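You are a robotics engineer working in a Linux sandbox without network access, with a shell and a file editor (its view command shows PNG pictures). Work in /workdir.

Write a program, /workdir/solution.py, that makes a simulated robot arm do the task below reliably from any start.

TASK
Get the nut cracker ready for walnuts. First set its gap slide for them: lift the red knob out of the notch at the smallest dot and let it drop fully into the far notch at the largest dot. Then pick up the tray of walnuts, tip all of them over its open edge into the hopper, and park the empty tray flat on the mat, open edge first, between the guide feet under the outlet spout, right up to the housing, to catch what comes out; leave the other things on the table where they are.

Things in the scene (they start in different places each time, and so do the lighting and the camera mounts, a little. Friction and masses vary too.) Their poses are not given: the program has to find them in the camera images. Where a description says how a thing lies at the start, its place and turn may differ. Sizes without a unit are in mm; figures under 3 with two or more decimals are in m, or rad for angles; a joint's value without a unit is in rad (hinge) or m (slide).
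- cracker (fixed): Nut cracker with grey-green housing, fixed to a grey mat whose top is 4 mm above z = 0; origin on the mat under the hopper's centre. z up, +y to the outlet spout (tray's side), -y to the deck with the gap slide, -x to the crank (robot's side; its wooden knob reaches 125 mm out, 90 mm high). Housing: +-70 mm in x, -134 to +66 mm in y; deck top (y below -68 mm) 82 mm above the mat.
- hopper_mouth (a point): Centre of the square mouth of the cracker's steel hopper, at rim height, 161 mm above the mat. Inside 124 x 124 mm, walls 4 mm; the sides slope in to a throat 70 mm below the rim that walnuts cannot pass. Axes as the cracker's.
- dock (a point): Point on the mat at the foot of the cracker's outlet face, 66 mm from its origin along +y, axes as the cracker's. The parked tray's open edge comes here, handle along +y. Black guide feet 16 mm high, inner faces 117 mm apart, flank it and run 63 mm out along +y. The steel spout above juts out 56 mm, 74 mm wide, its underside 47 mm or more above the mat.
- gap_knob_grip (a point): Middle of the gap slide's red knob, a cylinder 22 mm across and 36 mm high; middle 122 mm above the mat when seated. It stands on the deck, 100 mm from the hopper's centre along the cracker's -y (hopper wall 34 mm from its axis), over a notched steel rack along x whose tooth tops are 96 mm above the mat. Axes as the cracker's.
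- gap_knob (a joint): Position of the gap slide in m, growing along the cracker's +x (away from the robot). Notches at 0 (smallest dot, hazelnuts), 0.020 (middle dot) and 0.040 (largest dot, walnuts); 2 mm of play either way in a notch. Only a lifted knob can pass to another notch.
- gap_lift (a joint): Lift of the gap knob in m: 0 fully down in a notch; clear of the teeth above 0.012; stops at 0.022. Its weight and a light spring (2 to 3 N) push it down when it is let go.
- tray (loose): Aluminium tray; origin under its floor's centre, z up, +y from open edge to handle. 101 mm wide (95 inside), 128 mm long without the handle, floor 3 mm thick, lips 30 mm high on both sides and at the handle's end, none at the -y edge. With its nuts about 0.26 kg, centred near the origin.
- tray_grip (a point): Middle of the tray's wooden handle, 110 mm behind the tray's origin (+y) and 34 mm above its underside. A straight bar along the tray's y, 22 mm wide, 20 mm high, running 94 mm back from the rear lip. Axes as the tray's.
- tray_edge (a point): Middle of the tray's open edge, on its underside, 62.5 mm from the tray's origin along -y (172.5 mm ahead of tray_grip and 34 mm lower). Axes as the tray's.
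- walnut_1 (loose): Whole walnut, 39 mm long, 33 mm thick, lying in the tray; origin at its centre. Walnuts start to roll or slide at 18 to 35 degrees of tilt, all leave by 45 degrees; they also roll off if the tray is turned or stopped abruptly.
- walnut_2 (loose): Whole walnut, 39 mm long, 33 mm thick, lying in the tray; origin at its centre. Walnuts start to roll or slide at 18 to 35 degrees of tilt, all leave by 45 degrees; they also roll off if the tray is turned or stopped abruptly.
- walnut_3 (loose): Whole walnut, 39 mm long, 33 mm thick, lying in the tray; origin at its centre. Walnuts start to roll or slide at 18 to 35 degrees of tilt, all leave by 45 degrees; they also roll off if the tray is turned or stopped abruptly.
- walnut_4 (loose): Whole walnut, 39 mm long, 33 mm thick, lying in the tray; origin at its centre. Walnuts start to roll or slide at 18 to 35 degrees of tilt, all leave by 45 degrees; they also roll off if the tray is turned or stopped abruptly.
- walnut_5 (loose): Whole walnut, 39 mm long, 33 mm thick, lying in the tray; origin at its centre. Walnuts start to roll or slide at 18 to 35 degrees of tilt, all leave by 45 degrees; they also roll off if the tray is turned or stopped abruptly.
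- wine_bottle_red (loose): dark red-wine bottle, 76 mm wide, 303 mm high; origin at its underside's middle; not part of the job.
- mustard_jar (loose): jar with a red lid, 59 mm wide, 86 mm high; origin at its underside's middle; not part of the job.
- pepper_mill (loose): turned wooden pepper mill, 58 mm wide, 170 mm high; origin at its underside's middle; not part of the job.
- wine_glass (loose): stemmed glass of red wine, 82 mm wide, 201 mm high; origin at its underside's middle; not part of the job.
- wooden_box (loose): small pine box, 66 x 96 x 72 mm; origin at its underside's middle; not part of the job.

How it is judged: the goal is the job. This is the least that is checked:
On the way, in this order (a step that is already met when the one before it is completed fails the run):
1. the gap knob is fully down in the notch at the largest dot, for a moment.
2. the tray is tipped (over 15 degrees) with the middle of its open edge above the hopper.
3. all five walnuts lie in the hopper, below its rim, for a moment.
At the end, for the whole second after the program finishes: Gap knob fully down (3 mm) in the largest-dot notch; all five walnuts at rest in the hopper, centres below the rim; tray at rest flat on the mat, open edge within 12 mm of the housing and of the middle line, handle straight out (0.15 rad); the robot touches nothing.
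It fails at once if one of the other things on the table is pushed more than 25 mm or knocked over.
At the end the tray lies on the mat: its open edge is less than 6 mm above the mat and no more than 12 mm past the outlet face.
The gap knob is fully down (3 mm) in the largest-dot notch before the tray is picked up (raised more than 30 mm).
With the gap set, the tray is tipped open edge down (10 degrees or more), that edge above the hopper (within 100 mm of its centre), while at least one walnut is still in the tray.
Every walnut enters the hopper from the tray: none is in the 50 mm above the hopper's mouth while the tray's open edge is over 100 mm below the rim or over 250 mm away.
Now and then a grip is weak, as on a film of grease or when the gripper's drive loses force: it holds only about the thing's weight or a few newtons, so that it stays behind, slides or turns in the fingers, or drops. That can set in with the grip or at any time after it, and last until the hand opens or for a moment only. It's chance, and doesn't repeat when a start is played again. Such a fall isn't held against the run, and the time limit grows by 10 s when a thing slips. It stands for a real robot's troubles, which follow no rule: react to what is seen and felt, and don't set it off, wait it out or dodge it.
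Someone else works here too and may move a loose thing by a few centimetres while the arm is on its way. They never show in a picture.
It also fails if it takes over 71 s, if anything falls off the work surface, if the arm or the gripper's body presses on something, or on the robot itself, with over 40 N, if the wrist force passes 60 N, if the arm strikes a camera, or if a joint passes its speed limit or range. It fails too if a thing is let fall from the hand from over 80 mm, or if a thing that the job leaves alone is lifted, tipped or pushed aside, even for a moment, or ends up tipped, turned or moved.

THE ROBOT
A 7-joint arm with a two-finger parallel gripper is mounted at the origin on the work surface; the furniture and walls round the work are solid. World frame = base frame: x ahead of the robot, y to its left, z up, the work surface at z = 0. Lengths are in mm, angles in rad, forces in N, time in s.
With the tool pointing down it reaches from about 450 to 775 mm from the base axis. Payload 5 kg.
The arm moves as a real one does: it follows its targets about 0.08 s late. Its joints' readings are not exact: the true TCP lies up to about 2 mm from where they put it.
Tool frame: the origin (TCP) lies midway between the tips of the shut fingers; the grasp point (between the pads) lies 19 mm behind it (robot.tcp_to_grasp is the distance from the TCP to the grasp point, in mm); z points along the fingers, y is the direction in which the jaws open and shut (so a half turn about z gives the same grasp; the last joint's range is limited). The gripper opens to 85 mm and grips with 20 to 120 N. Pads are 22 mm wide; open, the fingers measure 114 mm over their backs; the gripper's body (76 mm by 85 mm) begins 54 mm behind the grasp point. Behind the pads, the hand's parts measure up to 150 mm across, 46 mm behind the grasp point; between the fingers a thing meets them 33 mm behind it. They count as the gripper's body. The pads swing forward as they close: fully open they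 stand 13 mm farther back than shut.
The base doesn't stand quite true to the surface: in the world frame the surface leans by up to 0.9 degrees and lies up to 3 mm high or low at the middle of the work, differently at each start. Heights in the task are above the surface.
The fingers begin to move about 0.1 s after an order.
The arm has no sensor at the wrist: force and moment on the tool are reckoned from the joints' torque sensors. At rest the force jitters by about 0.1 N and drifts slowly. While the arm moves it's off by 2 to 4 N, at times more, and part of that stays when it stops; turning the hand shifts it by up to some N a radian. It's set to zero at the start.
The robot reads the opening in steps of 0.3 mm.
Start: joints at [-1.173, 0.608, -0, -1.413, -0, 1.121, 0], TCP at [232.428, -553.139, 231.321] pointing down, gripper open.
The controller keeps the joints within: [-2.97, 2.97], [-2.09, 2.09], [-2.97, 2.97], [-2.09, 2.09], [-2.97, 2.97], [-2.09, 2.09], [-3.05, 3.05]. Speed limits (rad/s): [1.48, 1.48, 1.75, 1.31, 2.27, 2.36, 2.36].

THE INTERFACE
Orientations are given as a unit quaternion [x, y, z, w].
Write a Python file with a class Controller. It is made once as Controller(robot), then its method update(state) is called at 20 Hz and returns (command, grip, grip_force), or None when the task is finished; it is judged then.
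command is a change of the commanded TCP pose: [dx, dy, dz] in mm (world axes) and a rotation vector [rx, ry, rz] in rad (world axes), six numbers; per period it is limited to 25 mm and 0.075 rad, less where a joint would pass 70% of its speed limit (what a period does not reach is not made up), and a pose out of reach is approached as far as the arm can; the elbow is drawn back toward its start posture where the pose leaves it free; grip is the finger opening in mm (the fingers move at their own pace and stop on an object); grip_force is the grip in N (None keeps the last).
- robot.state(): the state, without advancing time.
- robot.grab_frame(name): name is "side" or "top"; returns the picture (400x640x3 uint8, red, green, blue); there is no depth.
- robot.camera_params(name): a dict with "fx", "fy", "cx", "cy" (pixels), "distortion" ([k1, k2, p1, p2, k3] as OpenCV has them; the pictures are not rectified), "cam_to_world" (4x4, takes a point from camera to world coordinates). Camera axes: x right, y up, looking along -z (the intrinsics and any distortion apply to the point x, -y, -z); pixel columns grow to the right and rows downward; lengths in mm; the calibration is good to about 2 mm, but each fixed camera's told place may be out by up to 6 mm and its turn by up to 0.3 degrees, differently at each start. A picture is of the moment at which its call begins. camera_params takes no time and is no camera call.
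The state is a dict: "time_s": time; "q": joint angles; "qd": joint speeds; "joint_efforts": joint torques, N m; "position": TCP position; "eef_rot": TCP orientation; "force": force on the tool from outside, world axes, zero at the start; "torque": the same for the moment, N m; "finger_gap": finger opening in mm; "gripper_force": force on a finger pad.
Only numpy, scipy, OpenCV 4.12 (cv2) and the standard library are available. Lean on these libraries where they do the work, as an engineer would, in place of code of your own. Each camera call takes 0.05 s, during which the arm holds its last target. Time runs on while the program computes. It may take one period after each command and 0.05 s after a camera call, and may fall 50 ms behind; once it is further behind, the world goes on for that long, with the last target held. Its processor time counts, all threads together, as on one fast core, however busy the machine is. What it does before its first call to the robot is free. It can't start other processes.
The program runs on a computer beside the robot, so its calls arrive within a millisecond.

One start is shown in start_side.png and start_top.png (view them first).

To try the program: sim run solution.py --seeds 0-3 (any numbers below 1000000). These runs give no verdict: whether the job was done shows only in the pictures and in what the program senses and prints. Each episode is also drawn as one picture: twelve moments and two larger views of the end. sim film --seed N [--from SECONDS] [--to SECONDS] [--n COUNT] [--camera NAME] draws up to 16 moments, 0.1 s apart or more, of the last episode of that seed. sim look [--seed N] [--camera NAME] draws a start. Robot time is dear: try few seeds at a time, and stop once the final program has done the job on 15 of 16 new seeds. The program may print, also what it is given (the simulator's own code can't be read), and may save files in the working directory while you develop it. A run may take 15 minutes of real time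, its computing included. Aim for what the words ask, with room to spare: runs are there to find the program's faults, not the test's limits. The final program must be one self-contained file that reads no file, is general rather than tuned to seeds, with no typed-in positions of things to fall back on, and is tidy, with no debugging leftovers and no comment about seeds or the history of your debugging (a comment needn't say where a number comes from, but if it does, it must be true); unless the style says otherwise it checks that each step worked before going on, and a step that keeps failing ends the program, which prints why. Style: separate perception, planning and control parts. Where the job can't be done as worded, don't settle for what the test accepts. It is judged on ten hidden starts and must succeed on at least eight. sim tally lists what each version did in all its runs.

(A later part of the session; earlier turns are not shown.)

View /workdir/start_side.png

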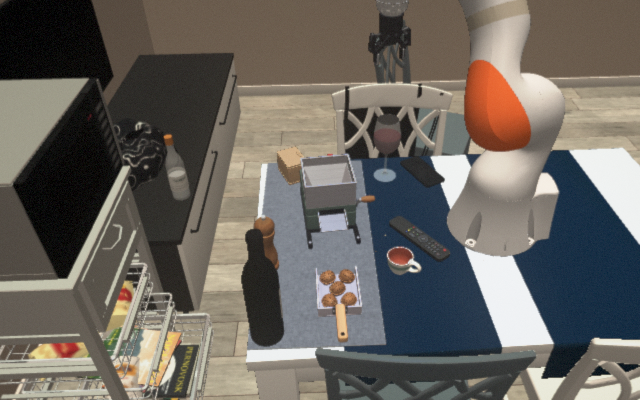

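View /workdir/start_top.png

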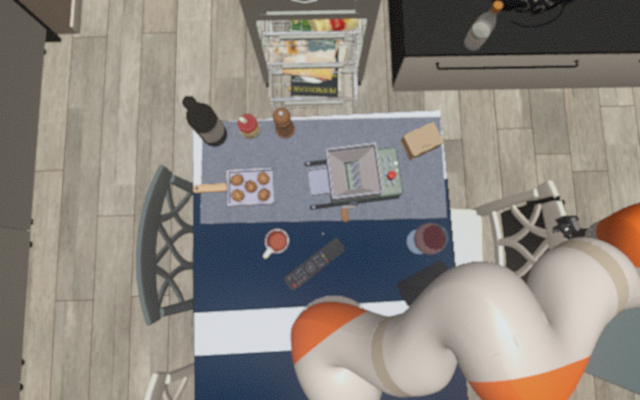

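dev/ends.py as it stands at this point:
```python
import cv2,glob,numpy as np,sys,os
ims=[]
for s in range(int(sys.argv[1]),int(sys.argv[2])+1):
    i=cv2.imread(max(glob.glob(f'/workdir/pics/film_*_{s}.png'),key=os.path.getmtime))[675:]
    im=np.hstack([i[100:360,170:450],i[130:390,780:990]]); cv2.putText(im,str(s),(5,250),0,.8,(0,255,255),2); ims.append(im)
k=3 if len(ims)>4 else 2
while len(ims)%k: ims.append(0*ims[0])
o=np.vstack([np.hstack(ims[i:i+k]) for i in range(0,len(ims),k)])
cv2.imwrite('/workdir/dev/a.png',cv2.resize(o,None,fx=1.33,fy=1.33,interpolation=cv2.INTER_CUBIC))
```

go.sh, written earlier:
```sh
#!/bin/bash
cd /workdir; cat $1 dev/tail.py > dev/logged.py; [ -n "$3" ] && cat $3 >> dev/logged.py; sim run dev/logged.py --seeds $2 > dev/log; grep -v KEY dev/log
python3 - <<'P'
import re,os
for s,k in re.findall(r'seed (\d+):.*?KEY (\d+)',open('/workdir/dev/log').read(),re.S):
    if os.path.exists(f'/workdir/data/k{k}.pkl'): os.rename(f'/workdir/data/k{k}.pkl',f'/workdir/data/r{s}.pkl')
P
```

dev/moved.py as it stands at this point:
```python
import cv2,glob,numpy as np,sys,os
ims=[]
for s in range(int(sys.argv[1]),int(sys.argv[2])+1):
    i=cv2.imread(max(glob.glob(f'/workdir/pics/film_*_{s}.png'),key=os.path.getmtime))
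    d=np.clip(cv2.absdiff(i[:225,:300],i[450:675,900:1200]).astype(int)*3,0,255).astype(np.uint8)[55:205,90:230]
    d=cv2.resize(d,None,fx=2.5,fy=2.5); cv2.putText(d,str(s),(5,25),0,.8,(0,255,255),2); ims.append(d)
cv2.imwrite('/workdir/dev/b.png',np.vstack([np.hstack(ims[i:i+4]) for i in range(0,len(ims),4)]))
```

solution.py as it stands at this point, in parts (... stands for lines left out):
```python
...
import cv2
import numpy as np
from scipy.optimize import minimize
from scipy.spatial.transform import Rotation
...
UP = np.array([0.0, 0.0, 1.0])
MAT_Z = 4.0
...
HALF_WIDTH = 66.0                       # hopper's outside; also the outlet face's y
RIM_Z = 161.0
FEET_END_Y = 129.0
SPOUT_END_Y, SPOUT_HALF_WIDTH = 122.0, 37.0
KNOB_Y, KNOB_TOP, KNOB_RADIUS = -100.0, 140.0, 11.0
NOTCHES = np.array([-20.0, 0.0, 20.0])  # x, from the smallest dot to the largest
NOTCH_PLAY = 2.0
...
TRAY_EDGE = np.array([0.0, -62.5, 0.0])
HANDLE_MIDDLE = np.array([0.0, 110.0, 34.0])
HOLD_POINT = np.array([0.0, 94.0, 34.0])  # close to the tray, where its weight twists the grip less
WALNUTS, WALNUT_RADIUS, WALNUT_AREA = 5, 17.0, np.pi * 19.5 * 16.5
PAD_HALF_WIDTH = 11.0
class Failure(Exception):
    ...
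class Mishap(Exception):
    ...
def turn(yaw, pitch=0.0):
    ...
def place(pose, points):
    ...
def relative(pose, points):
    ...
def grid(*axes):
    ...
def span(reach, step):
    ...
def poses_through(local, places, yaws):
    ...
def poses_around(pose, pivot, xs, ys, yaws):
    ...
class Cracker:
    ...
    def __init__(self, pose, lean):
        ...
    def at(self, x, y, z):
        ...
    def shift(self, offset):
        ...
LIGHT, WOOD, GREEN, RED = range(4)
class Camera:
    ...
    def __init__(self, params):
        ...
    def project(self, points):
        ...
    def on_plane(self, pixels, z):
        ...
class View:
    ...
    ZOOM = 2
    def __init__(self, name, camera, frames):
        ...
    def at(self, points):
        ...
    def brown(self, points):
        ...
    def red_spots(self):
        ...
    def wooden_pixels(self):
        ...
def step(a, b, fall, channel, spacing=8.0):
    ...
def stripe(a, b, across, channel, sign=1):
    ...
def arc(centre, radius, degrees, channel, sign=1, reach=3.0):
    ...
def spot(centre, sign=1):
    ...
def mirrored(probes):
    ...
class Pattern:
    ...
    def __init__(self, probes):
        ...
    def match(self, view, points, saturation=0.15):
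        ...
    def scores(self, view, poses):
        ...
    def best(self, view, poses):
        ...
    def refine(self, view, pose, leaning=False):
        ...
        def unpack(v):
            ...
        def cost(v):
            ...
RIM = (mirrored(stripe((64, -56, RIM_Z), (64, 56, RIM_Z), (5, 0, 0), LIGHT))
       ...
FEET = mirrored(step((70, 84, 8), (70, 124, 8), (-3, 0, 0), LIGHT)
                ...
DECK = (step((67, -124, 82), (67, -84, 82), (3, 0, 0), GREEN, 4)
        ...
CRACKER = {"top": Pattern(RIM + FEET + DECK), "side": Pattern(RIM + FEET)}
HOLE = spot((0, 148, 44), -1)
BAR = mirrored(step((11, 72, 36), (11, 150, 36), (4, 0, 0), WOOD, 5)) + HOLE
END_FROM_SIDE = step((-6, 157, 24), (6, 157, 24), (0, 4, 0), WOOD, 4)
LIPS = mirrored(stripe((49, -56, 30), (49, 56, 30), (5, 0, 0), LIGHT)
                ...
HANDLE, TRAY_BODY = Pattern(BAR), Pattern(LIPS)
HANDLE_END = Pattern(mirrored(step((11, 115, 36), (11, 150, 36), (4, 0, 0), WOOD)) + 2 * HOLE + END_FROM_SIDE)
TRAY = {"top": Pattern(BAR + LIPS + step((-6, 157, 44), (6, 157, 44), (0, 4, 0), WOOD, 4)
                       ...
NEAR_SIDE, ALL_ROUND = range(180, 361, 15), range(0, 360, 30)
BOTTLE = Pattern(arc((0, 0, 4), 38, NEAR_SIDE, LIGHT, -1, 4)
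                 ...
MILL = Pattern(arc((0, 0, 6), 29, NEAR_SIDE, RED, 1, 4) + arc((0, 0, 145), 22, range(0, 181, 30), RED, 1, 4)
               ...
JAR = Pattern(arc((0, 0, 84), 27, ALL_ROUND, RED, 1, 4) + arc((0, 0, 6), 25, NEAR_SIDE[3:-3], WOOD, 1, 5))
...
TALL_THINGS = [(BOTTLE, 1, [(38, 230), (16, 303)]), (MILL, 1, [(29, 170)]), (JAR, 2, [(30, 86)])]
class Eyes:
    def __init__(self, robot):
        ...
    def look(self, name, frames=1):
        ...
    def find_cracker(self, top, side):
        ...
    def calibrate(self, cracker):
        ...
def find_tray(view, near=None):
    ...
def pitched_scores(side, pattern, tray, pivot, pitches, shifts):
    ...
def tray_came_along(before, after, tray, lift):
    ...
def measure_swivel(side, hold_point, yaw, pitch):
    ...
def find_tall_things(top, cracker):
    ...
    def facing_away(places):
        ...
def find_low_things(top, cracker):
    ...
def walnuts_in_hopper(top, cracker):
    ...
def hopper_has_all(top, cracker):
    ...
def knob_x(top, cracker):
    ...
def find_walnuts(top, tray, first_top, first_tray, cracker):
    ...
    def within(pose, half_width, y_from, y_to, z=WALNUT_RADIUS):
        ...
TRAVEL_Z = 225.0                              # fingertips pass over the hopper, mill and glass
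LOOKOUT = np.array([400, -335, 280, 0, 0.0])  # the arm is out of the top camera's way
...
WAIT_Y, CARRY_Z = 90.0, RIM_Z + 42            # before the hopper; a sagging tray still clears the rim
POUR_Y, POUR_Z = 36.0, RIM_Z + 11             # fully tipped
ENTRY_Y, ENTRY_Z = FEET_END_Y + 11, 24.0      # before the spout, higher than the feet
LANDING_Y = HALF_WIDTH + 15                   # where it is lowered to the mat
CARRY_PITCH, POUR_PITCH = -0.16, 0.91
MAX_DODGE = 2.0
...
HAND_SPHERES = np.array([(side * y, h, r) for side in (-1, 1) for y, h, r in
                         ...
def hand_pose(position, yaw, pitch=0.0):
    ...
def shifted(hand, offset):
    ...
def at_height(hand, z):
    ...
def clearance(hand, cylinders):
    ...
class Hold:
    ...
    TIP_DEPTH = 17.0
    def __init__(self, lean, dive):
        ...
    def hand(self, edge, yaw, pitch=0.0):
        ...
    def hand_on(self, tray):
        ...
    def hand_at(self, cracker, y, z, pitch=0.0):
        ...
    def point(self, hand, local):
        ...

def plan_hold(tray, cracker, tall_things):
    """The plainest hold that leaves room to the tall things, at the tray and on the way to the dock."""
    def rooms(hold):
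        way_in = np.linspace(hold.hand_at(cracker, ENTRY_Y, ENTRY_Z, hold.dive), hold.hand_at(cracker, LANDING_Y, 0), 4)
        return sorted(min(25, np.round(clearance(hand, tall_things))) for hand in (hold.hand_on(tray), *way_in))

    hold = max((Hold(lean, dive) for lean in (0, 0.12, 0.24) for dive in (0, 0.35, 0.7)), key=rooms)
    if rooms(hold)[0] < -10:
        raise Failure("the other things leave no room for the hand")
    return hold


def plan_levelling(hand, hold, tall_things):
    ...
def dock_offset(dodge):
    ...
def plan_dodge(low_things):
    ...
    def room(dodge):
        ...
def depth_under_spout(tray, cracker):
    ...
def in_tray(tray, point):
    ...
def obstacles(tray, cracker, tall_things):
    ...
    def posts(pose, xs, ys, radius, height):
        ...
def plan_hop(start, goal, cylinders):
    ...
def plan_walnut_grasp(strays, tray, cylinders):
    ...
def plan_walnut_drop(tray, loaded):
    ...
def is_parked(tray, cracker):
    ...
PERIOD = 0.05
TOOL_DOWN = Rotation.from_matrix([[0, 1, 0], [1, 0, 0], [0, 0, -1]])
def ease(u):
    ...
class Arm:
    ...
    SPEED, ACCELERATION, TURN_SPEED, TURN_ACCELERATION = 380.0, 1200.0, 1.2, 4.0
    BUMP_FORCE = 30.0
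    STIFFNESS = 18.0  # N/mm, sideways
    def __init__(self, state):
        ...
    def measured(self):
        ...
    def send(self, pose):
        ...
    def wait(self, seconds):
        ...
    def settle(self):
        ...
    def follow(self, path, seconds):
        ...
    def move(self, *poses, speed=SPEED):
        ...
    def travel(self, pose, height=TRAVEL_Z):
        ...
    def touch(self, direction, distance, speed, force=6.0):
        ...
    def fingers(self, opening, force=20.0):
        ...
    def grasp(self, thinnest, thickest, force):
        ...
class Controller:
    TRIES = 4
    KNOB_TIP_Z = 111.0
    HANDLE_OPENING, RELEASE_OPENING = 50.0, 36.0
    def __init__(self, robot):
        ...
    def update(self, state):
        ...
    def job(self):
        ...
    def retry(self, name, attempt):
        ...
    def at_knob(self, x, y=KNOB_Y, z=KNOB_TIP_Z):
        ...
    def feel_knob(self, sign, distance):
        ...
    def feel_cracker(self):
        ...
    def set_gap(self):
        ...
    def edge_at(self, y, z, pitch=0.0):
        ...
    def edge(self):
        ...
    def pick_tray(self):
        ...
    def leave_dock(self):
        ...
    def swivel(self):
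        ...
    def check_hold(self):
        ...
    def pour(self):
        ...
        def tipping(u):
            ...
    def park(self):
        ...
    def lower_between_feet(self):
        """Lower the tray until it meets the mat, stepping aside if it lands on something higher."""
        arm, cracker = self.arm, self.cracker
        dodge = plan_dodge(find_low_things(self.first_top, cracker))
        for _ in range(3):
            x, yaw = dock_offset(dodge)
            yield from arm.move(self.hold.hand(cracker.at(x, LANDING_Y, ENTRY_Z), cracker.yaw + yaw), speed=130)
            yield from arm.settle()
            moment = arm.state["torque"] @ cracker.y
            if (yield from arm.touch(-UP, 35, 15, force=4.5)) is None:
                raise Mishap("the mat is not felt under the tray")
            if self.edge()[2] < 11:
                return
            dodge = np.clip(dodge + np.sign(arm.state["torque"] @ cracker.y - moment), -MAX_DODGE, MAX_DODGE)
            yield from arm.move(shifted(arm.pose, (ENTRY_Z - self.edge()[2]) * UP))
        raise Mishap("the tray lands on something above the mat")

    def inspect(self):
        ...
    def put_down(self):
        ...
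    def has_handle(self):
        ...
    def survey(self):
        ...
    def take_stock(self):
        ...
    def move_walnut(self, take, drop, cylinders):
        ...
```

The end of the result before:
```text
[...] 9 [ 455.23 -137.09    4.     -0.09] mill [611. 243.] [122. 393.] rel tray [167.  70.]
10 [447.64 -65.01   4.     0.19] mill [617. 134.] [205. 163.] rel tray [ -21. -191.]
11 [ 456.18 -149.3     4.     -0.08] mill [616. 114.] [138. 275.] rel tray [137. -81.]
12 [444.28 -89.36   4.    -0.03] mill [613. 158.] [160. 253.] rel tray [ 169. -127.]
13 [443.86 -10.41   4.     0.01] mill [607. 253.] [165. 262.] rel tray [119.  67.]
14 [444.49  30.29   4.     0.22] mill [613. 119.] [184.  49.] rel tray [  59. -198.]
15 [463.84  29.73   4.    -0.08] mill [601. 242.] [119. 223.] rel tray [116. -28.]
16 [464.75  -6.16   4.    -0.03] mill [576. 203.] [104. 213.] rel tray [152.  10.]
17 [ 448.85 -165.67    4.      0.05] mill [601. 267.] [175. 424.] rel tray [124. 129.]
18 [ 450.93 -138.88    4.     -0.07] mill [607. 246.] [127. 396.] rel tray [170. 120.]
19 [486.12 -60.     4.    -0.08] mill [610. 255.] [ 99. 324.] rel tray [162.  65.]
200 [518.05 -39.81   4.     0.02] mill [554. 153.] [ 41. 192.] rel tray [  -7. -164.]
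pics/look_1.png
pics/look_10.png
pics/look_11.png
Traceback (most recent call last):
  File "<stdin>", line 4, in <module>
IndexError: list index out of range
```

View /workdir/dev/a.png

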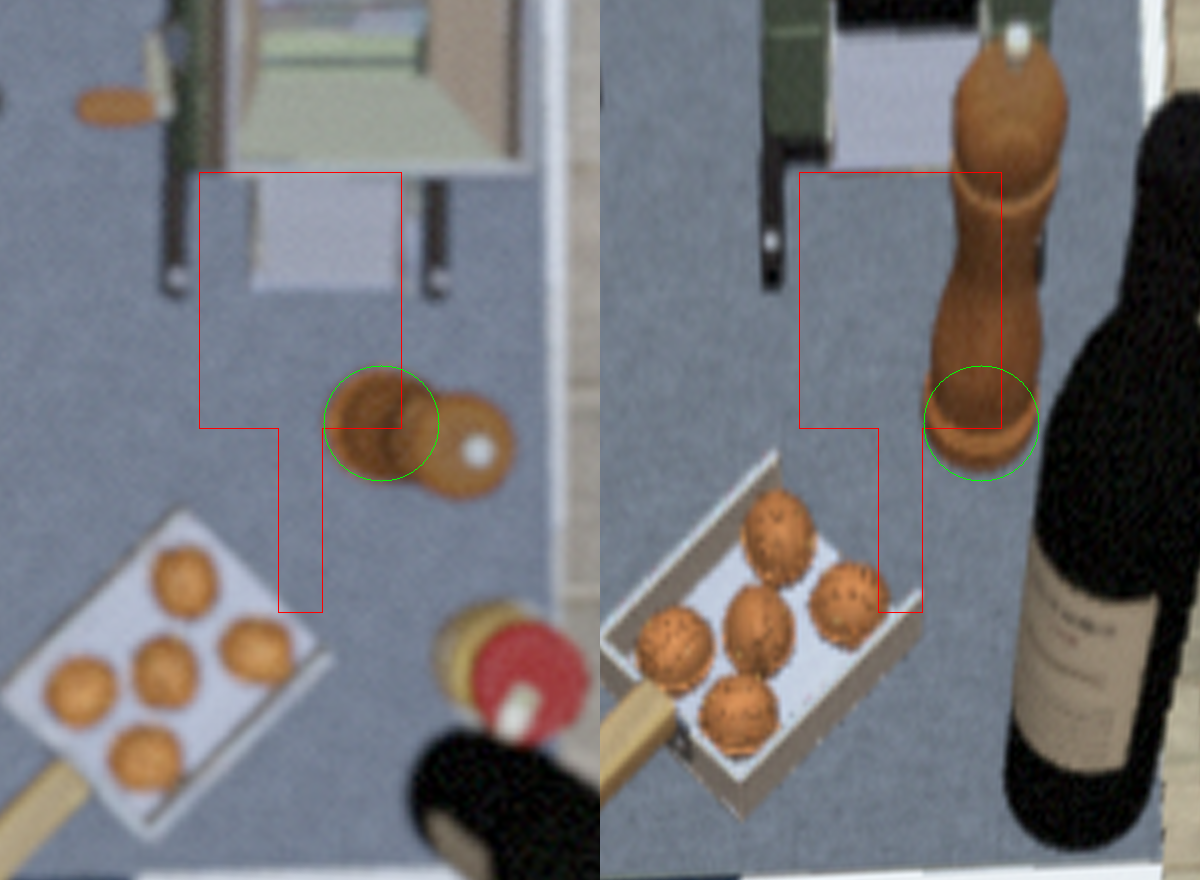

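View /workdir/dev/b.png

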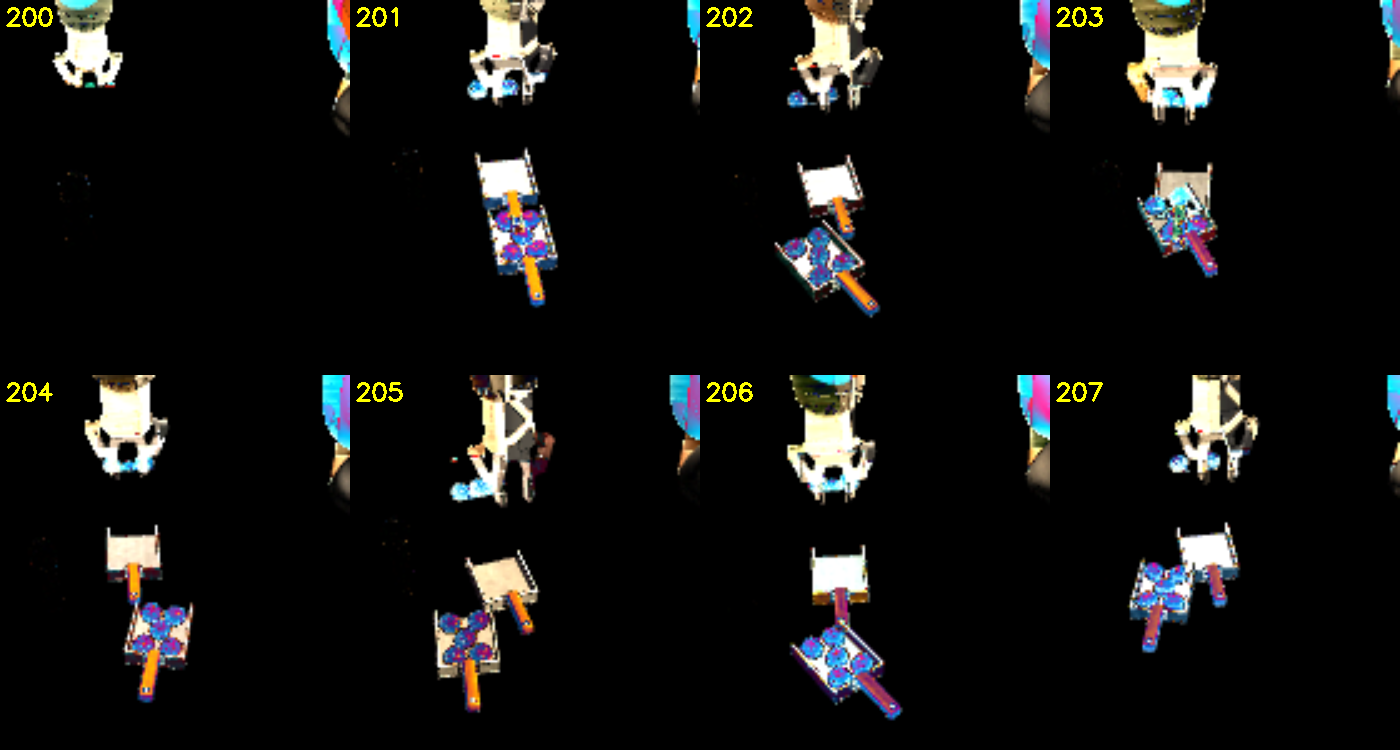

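```bash
cd /workdir; python3 - <<'E'
import cv2,glob,numpy as np,os
fs=sorted(glob.glob('/workdir/pics/look_*.png'),key=os.path.getmtime)[-48:]
ims=[]
for s,f in zip(range(300,348),fs):
    im=cv2.imread(f)[85:245,170:470].copy(); cv2.putText(im,str(s),(230,150),0,.6,(0,255,255),2); ims.append(im)
cv2.imwrite('/workdir/dev/b.png',np.vstack([np.hstack(ims[i:i+6]) for i in range(0,48,6)]))
E
```

View /workdir/dev/b.png

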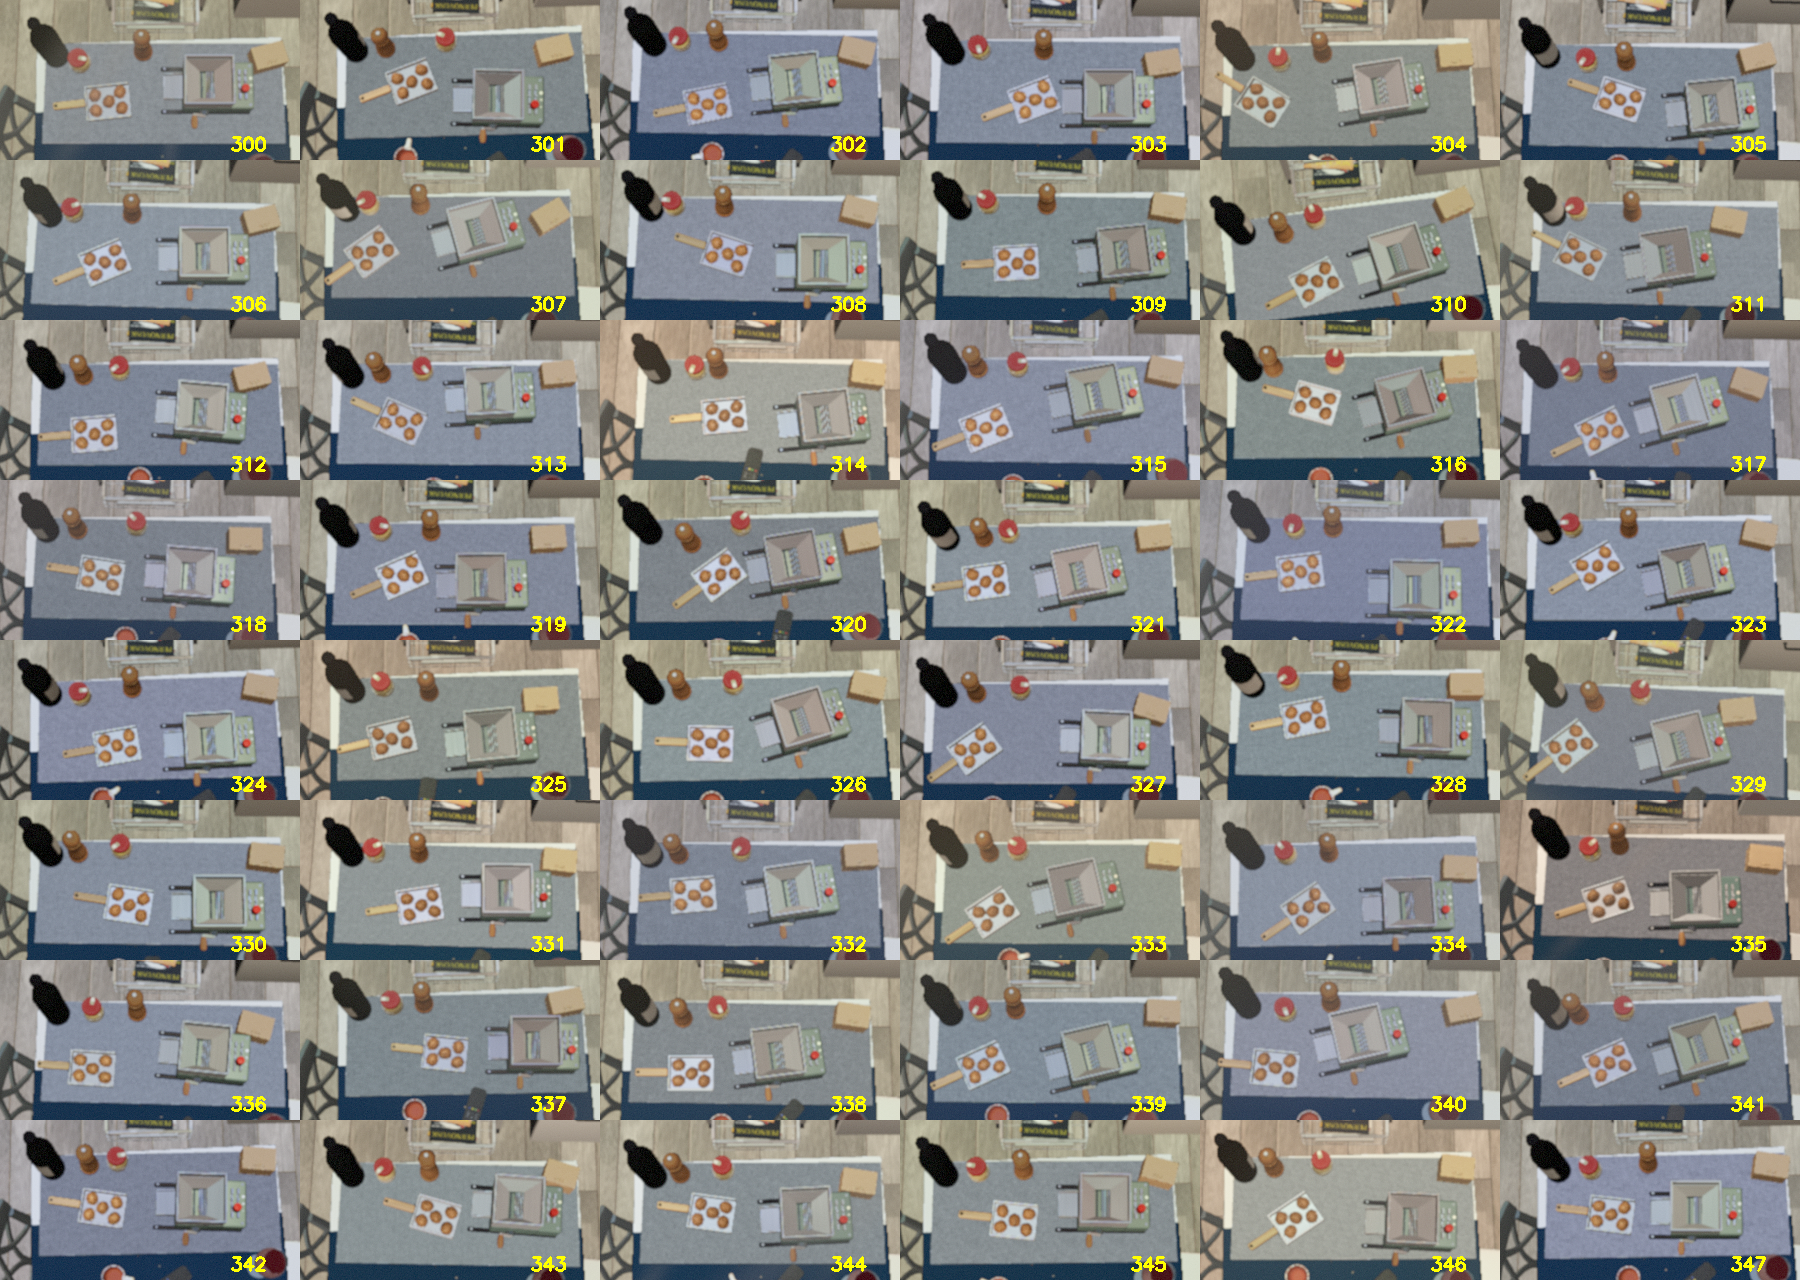

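```bash
cd /workdir; python3 - <<'E'
t=open('solution.py').read()
a='''    if rooms(hold)[0] < -10:
        raise Failure("the other things leave no room for the hand")'''
assert a in t
t=t.replace(a,'''    if rooms(hold)[0] < -5:
        raise Failure("a thing that must be left alone is in the way, at the tray's handle or at the dock")''')
open('solution.py','w').write(t)
E
dev/go.sh solution.py 304,311,313,316,343 | grep -v drawn; python3 dev/t6.py 304 311 313 316 343 | cut -c1-150; sed -i 's/for s in range(int(sys.argv\[1\]),int(sys.argv\[2\])+1):/for s in (range(int(sys.argv[1]),int(sys.argv[2])+1) if len(sys.argv)==3 else map(int,sys.argv[1:])):/' dev/ends.py dev/moved.py; sed -i "s#^cv2.imwrite#while len(ims)%4: ims.append(0*ims[0])\ncv2.imwrite#" dev/moved.py; python3 dev/ends.py 304 311 313 316 343; python3 dev/moved.py 304 311 313 316 343
```

View /workdir/dev/a.png

View /workdir/dev/b.png

```text
seed 304: ran (35.76 s, 0.31 s of it while the program computed)
  peaks (forces smoothed over 0.04 s; joint_speed as a share of its limit): {'wrist_N': 17.72, 'joint_speed': 0.61}
  printed:
    m0.97 m0.92 sw 0.04 hopper 4.20
    sw 0.06 down [ 0.1 80.6  1.9] lean 0.24 0
    parked [-2.7  2.5] -0.006
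    knob 18.0
    Done: the gap is set, the walnuts are in the hopper and the tray is parked.
seed 311: ran (34.93 s, 0.38 s of it while the program computed)
  peaks (forces smoothed over 0.04 s; joint_speed as a share of its limit): {'wrist_N': 14.53, 'joint_speed': 0.63}
  printed:
    m0.99 m0.97 sw -0.04 hopper 4.63
    sw -0.0 down [-0.1 80.8  7.8] lean 0.24 0
    parked [-1.2  3.6] -0.008
    knob 18.6
    Done: the gap is set, the walnuts are in the hopper and the tray is parked.
seed 313: ran (34.63 s, 0.42 s of it while the program computed)
  peaks (forces smoothed over 0.04 s; joint_speed as a share of its limit): {'wrist_N': 20.3, 'joint_speed': 0.54}
  printed:
    m0.99 m0.98 sw -0.02 hopper 4.22
    sw -0.0 down [-0.2 80.9  6.4] lean 0 0.35
    parked [-2.1  2.6] -0.006
    knob 16.4
    Done: the gap is set, the walnuts are in the hopper and the tray is parked.
seed 316: ran (35.48 s, 0.42 s of it while the program computed)
  peaks (forces smoothed over 0.04 s; joint_speed as a share of its limit): {'wrist_N': 15.93, 'joint_speed': 0.56}
  printed:
    m0.98 m0.95 sw -0.0 hopper 4.61
    sw 0.02 down [-0.2 80.9  6.4] lean 0.24 0
    parked [-1.3  4.7] -0.012
    knob 18.8
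    Done: the gap is set, the walnuts are in the hopper and the tray is parked.
seed 343: ran (35.89 s, 0.34 s of it while the program computed)
  peaks (forces smoothed over 0.04 s; joint_speed as a share of its limit): {'wrist_N': 20.21, 'joint_speed': 0.64}
  printed:
    m0.98 m0.96 sw -0.02 hopper 4.18
    sw -0.0 down [ 0.  81.   3.5] lean 0.24 0.7
    parked [-1.3  0.2] -0.011
    knob 18.0
    Done: the gap is set, the walnuts are in the hopper and the tray is parked.
5 run
304 [478.12 -56.94   4.     0.16] [(600, 347, 16, 1.0), (613, 107, 29, 0.88), (268, 89, 30, 0.97), (583, 231, 30, 0.86)]
    [0.24, 0, 0, 53, 57] r dock 473 qmax [1.17 0.88 0.45 1.94 0.79 1.56 2.36]
311 [457.85  -0.02   4.     0.18] [(600, 341, 16, 0.86), (612, 102, 29, 0.9), (256, 120, 30, 0.97), (607, 270, 30, 0.9)]
    [0.24, 0, 2, 95, 95] r dock 474 qmax [1.17 0.87 0.47 1.96 0.86 1.5  2.39]
313 [522.27 -63.25   4.     0.06] [(599, 343, 16, 1.0), (608, 256, 29, 0.91), (257, 85, 30, 0.99), (611, 129, 30, 0.9)]
    [0, 0.35, 18, 30, 22] r dock 533 qmax [1.17 0.86 0.44 1.75 0.72 1.41 2.19]
316 [ 480.65 -107.26    4.      0.25] [(605, 342, 16, 1.0), (606, 265, 29, 0.92), (273, 126, 30, 0.99), (613, 81, 30, 0.87)]
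    [0.24, 0, 23, 47, 57] r dock 440 qmax [1.17 0.83 0.44 2.01 0.69 1.7  2.41]
343 [ 497.91 -140.49    4.     -0.06] [(602, 340, 16, 1.0), (614, 108, 29, 0.94), (236, 115, 30, 0.99), (602, 236, 30, 0.94)]
    [0.24, 0.7, 32, 30, 10] r dock 519 qmax [1.17 0.83 0.42 1.85 0.81 1.52 2.35]
```

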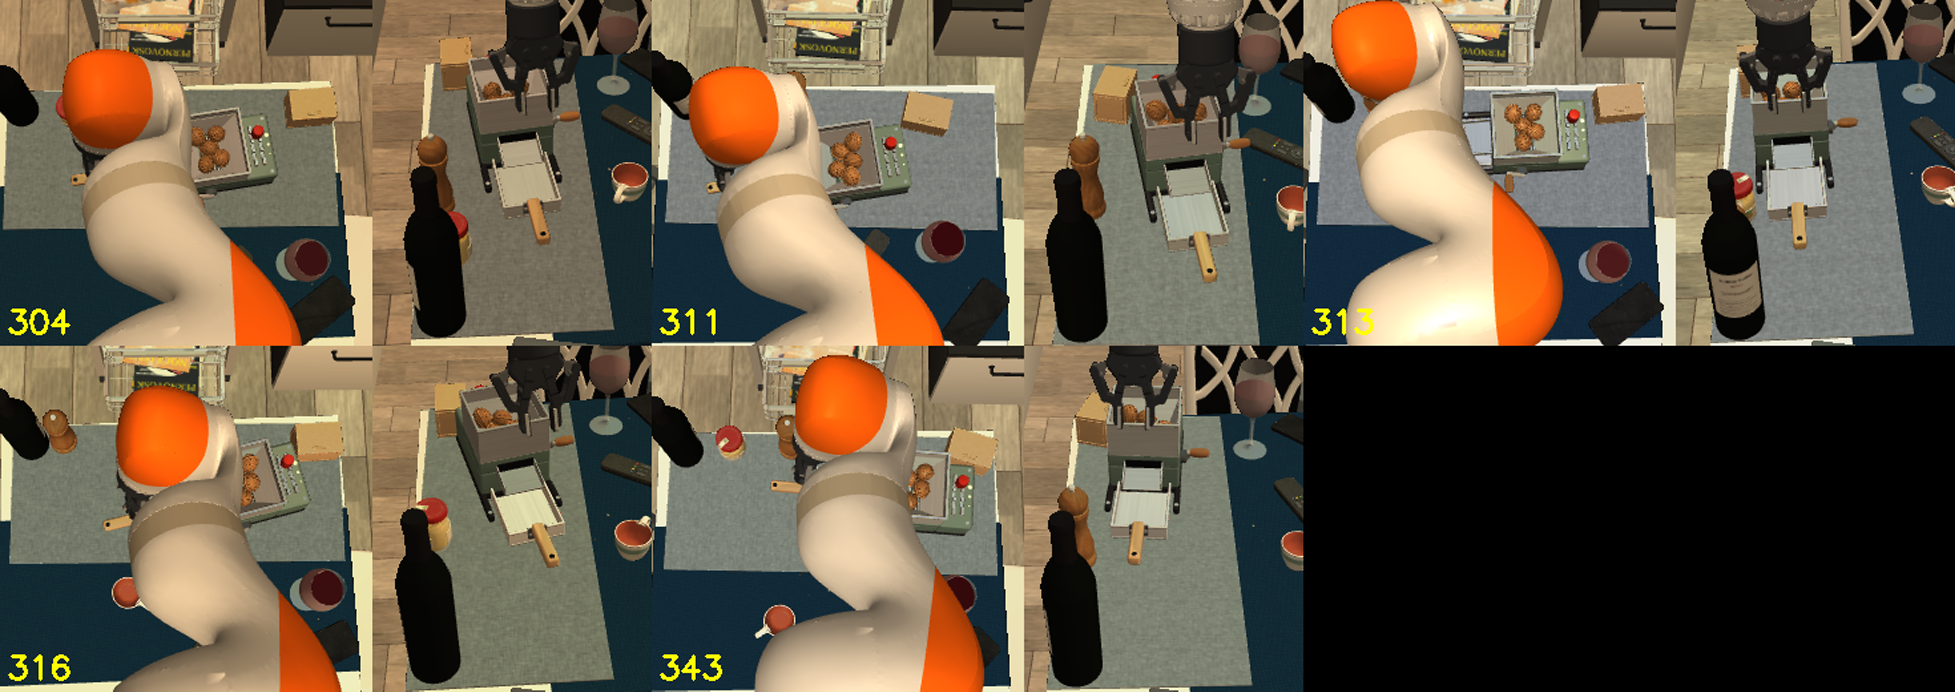

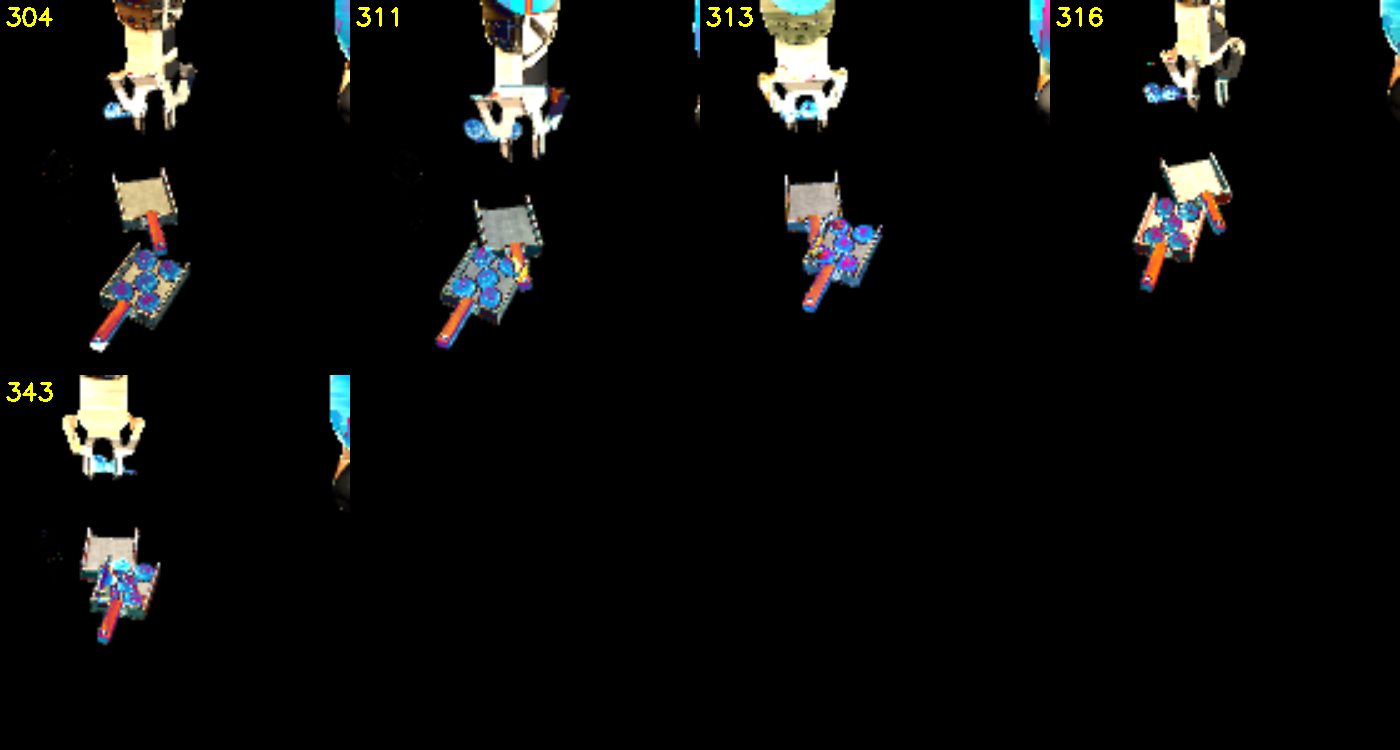

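```bash
cd /workdir; sed -i 's/for lean in (0, 0.12, 0.24) for/for lean in (0, 0.12, 0.24, 0.36) for/; s/if self.edge()\[2\] < 11:/if self.edge()[2] < 12:/' solution.py; python3 dev/t6.py 304 311 313 316 343 102 | grep '^ ' | cut -c1-40; dev/go.sh solution.py 304,343 | grep -v drawn;  python3 dev/t6.py 304 343 | grep '^ '; python3 dev/ends.py 304 343 343;  python3 dev/moved.py 304 343 343; python3 -c "
import cv2,numpy as np
a=cv2.imread('dev/a.png')[:346];b=cv2.imread('dev/b.png')[:346,:700];cv2.imwrite('dev/a.png',np.hstack([a,b]))"
```

View /workdir/dev/a.png

```text
    [0.36, 0, 5, 52, 60] r dock 474 qmax
    [0.36, 0, 7, 96, 93] r dock 474 qmax
    [0, 0.35, 18, 30, 22] r dock 533 qma
    [0.36, 0, 29, 46, 60] r dock 440 qma
    [0.36, 0.7, 30, 32, 13] r dock 520 q
    [0.24, 0.7, 87, 14, 12] r dock 533 q
seed 304: ran (36.01 s, 0.31 s of it while the program computed)
  peaks (forces smoothed over 0.04 s; joint_speed as a share of its limit): {'wrist_N': 17.72, 'joint_speed': 0.64}
  printed:
    m0.97 m0.89 sw 0.04 hopper 4.07
    sw 0.06 down [ 0.1 80.6  1.2] lean 0.36 0
    parked [-2.8  2.3] -0.007
    knob 18.1
    Done: the gap is set, the walnuts are in the hopper and the tray is parked.
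seed 343: ran (36.19 s, 0.39 s of it while the program computed)
  peaks (forces smoothed over 0.04 s; joint_speed as a share of its limit): {'wrist_N': 20.21, 'joint_speed': 0.65}
  printed:
    m0.98 m0.96 sw -0.02 hopper 4.28
    sw -0.02 down [ 0.  81.   3.4] lean 0.36 0.7
    parked [-1.3  0.3] -0.011
    knob 17.9
    Done: the gap is set, the walnuts are in the hopper and the tray is parked.
2 run
    [0.36, 0, 5, 52, 60] r dock 474 qmax [1.17 0.86 0.45 1.94 0.81 1.59 2.38]
    [0.36, 0.7, 30, 32, 13] r dock 520 qmax [1.17 0.91 0.46 1.89 0.84 1.55 2.42]
```

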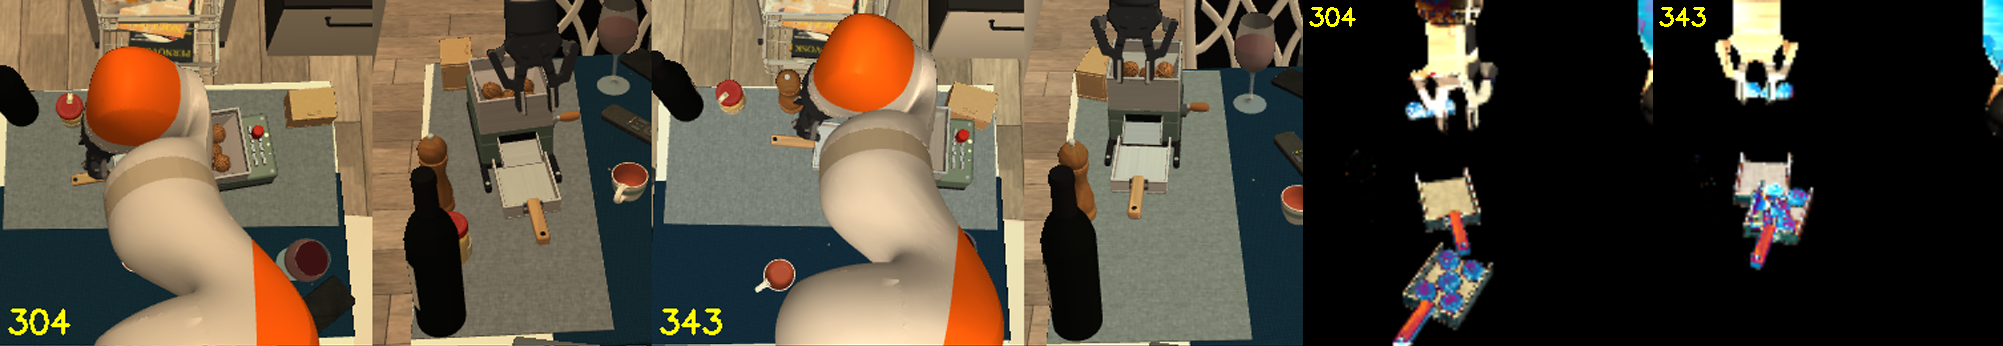

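```bash
cd /workdir && md5sum solution.py && sim run solution.py --seeds 400-407 | grep -v drawn
```

```text
b4213368661a9c32af4efd8469d07866  solution.py
seed 400: ran (35.0 s, 0.3 s of it while the program computed)
  peaks (forces smoothed over 0.04 s; joint_speed as a share of its limit): {'wrist_N': 22.24, 'joint_speed': 0.53}
  printed:
    Done: the gap is set, the walnuts are in the hopper and the tray is parked.
seed 401: ran (68.33 s, 1.03 s of it while the program computed)
  peaks (forces smoothed over 0.04 s; joint_speed as a share of its limit): {'wrist_N': 23.48, 'joint_speed': 0.52}
  printed:
    With the tray: not all the walnuts are seen in the hopper.
    No walnut is seen outside the hopper; one is taken to lie under the others.
    With the tray: the tray lands on something above the mat.
    No walnut is seen outside the hopper; one is taken to lie under the others.
    Done: the gap is set, the walnuts are in the hopper and the tray is parked.
seed 402: ran (41.38 s, 0.57 s of it while the program computed)
  peaks (forces smoothed over 0.04 s; joint_speed as a share of its limit): {'wrist_N': 23.7, 'joint_speed': 0.7}
  printed:
    While picking up the tray: the grip gave way.
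    Done: the gap is set, the walnuts are in the hopper and the tray is parked.
seed 403: ran (35.25 s, 0.35 s of it while the program computed)
  peaks (forces smoothed over 0.04 s; joint_speed as a share of its limit): {'wrist_N': 12.81, 'joint_speed': 0.5}
  printed:
    Done: the gap is set, the walnuts are in the hopper and the tray is parked.
seed 404: ran (34.93 s, 0.28 s of it while the program computed)
  peaks (forces smoothed over 0.04 s; joint_speed as a share of its limit): {'wrist_N': 13.73, 'joint_speed': 0.52}
  printed:
    Done: the gap is set, the walnuts are in the hopper and the tray is parked.
seed 405: ran (36.26 s, 0.36 s of it while the program computed)
  peaks (forces smoothed over 0.04 s; joint_speed as a share of its limit): {'wrist_N': 14.65, 'joint_speed': 0.6}
  printed:
    Done: the gap is set, the walnuts are in the hopper and the tray is parked.
seed 406: ran (34.88 s, 0.33 s of it while the program computed)
  peaks (forces smoothed over 0.04 s; joint_speed as a share of its limit): {'wrist_N': 15.27, 'joint_speed': 0.52}
  printed:
    Done: the gap is set, the walnuts are in the hopper and the tray is parked.
seed 407: ran (40.47 s, 0.52 s of it while the program computed)
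  peaks (forces smoothed over 0.04 s; joint_speed as a share of its limit): {'wrist_N': 16.77, 'joint_speed': 0.52}
  printed:
    While picking up the tray: the grip gave way.
    Done: the gap is set, the walnuts are in the hopper and the tray is parked.
8 run
```

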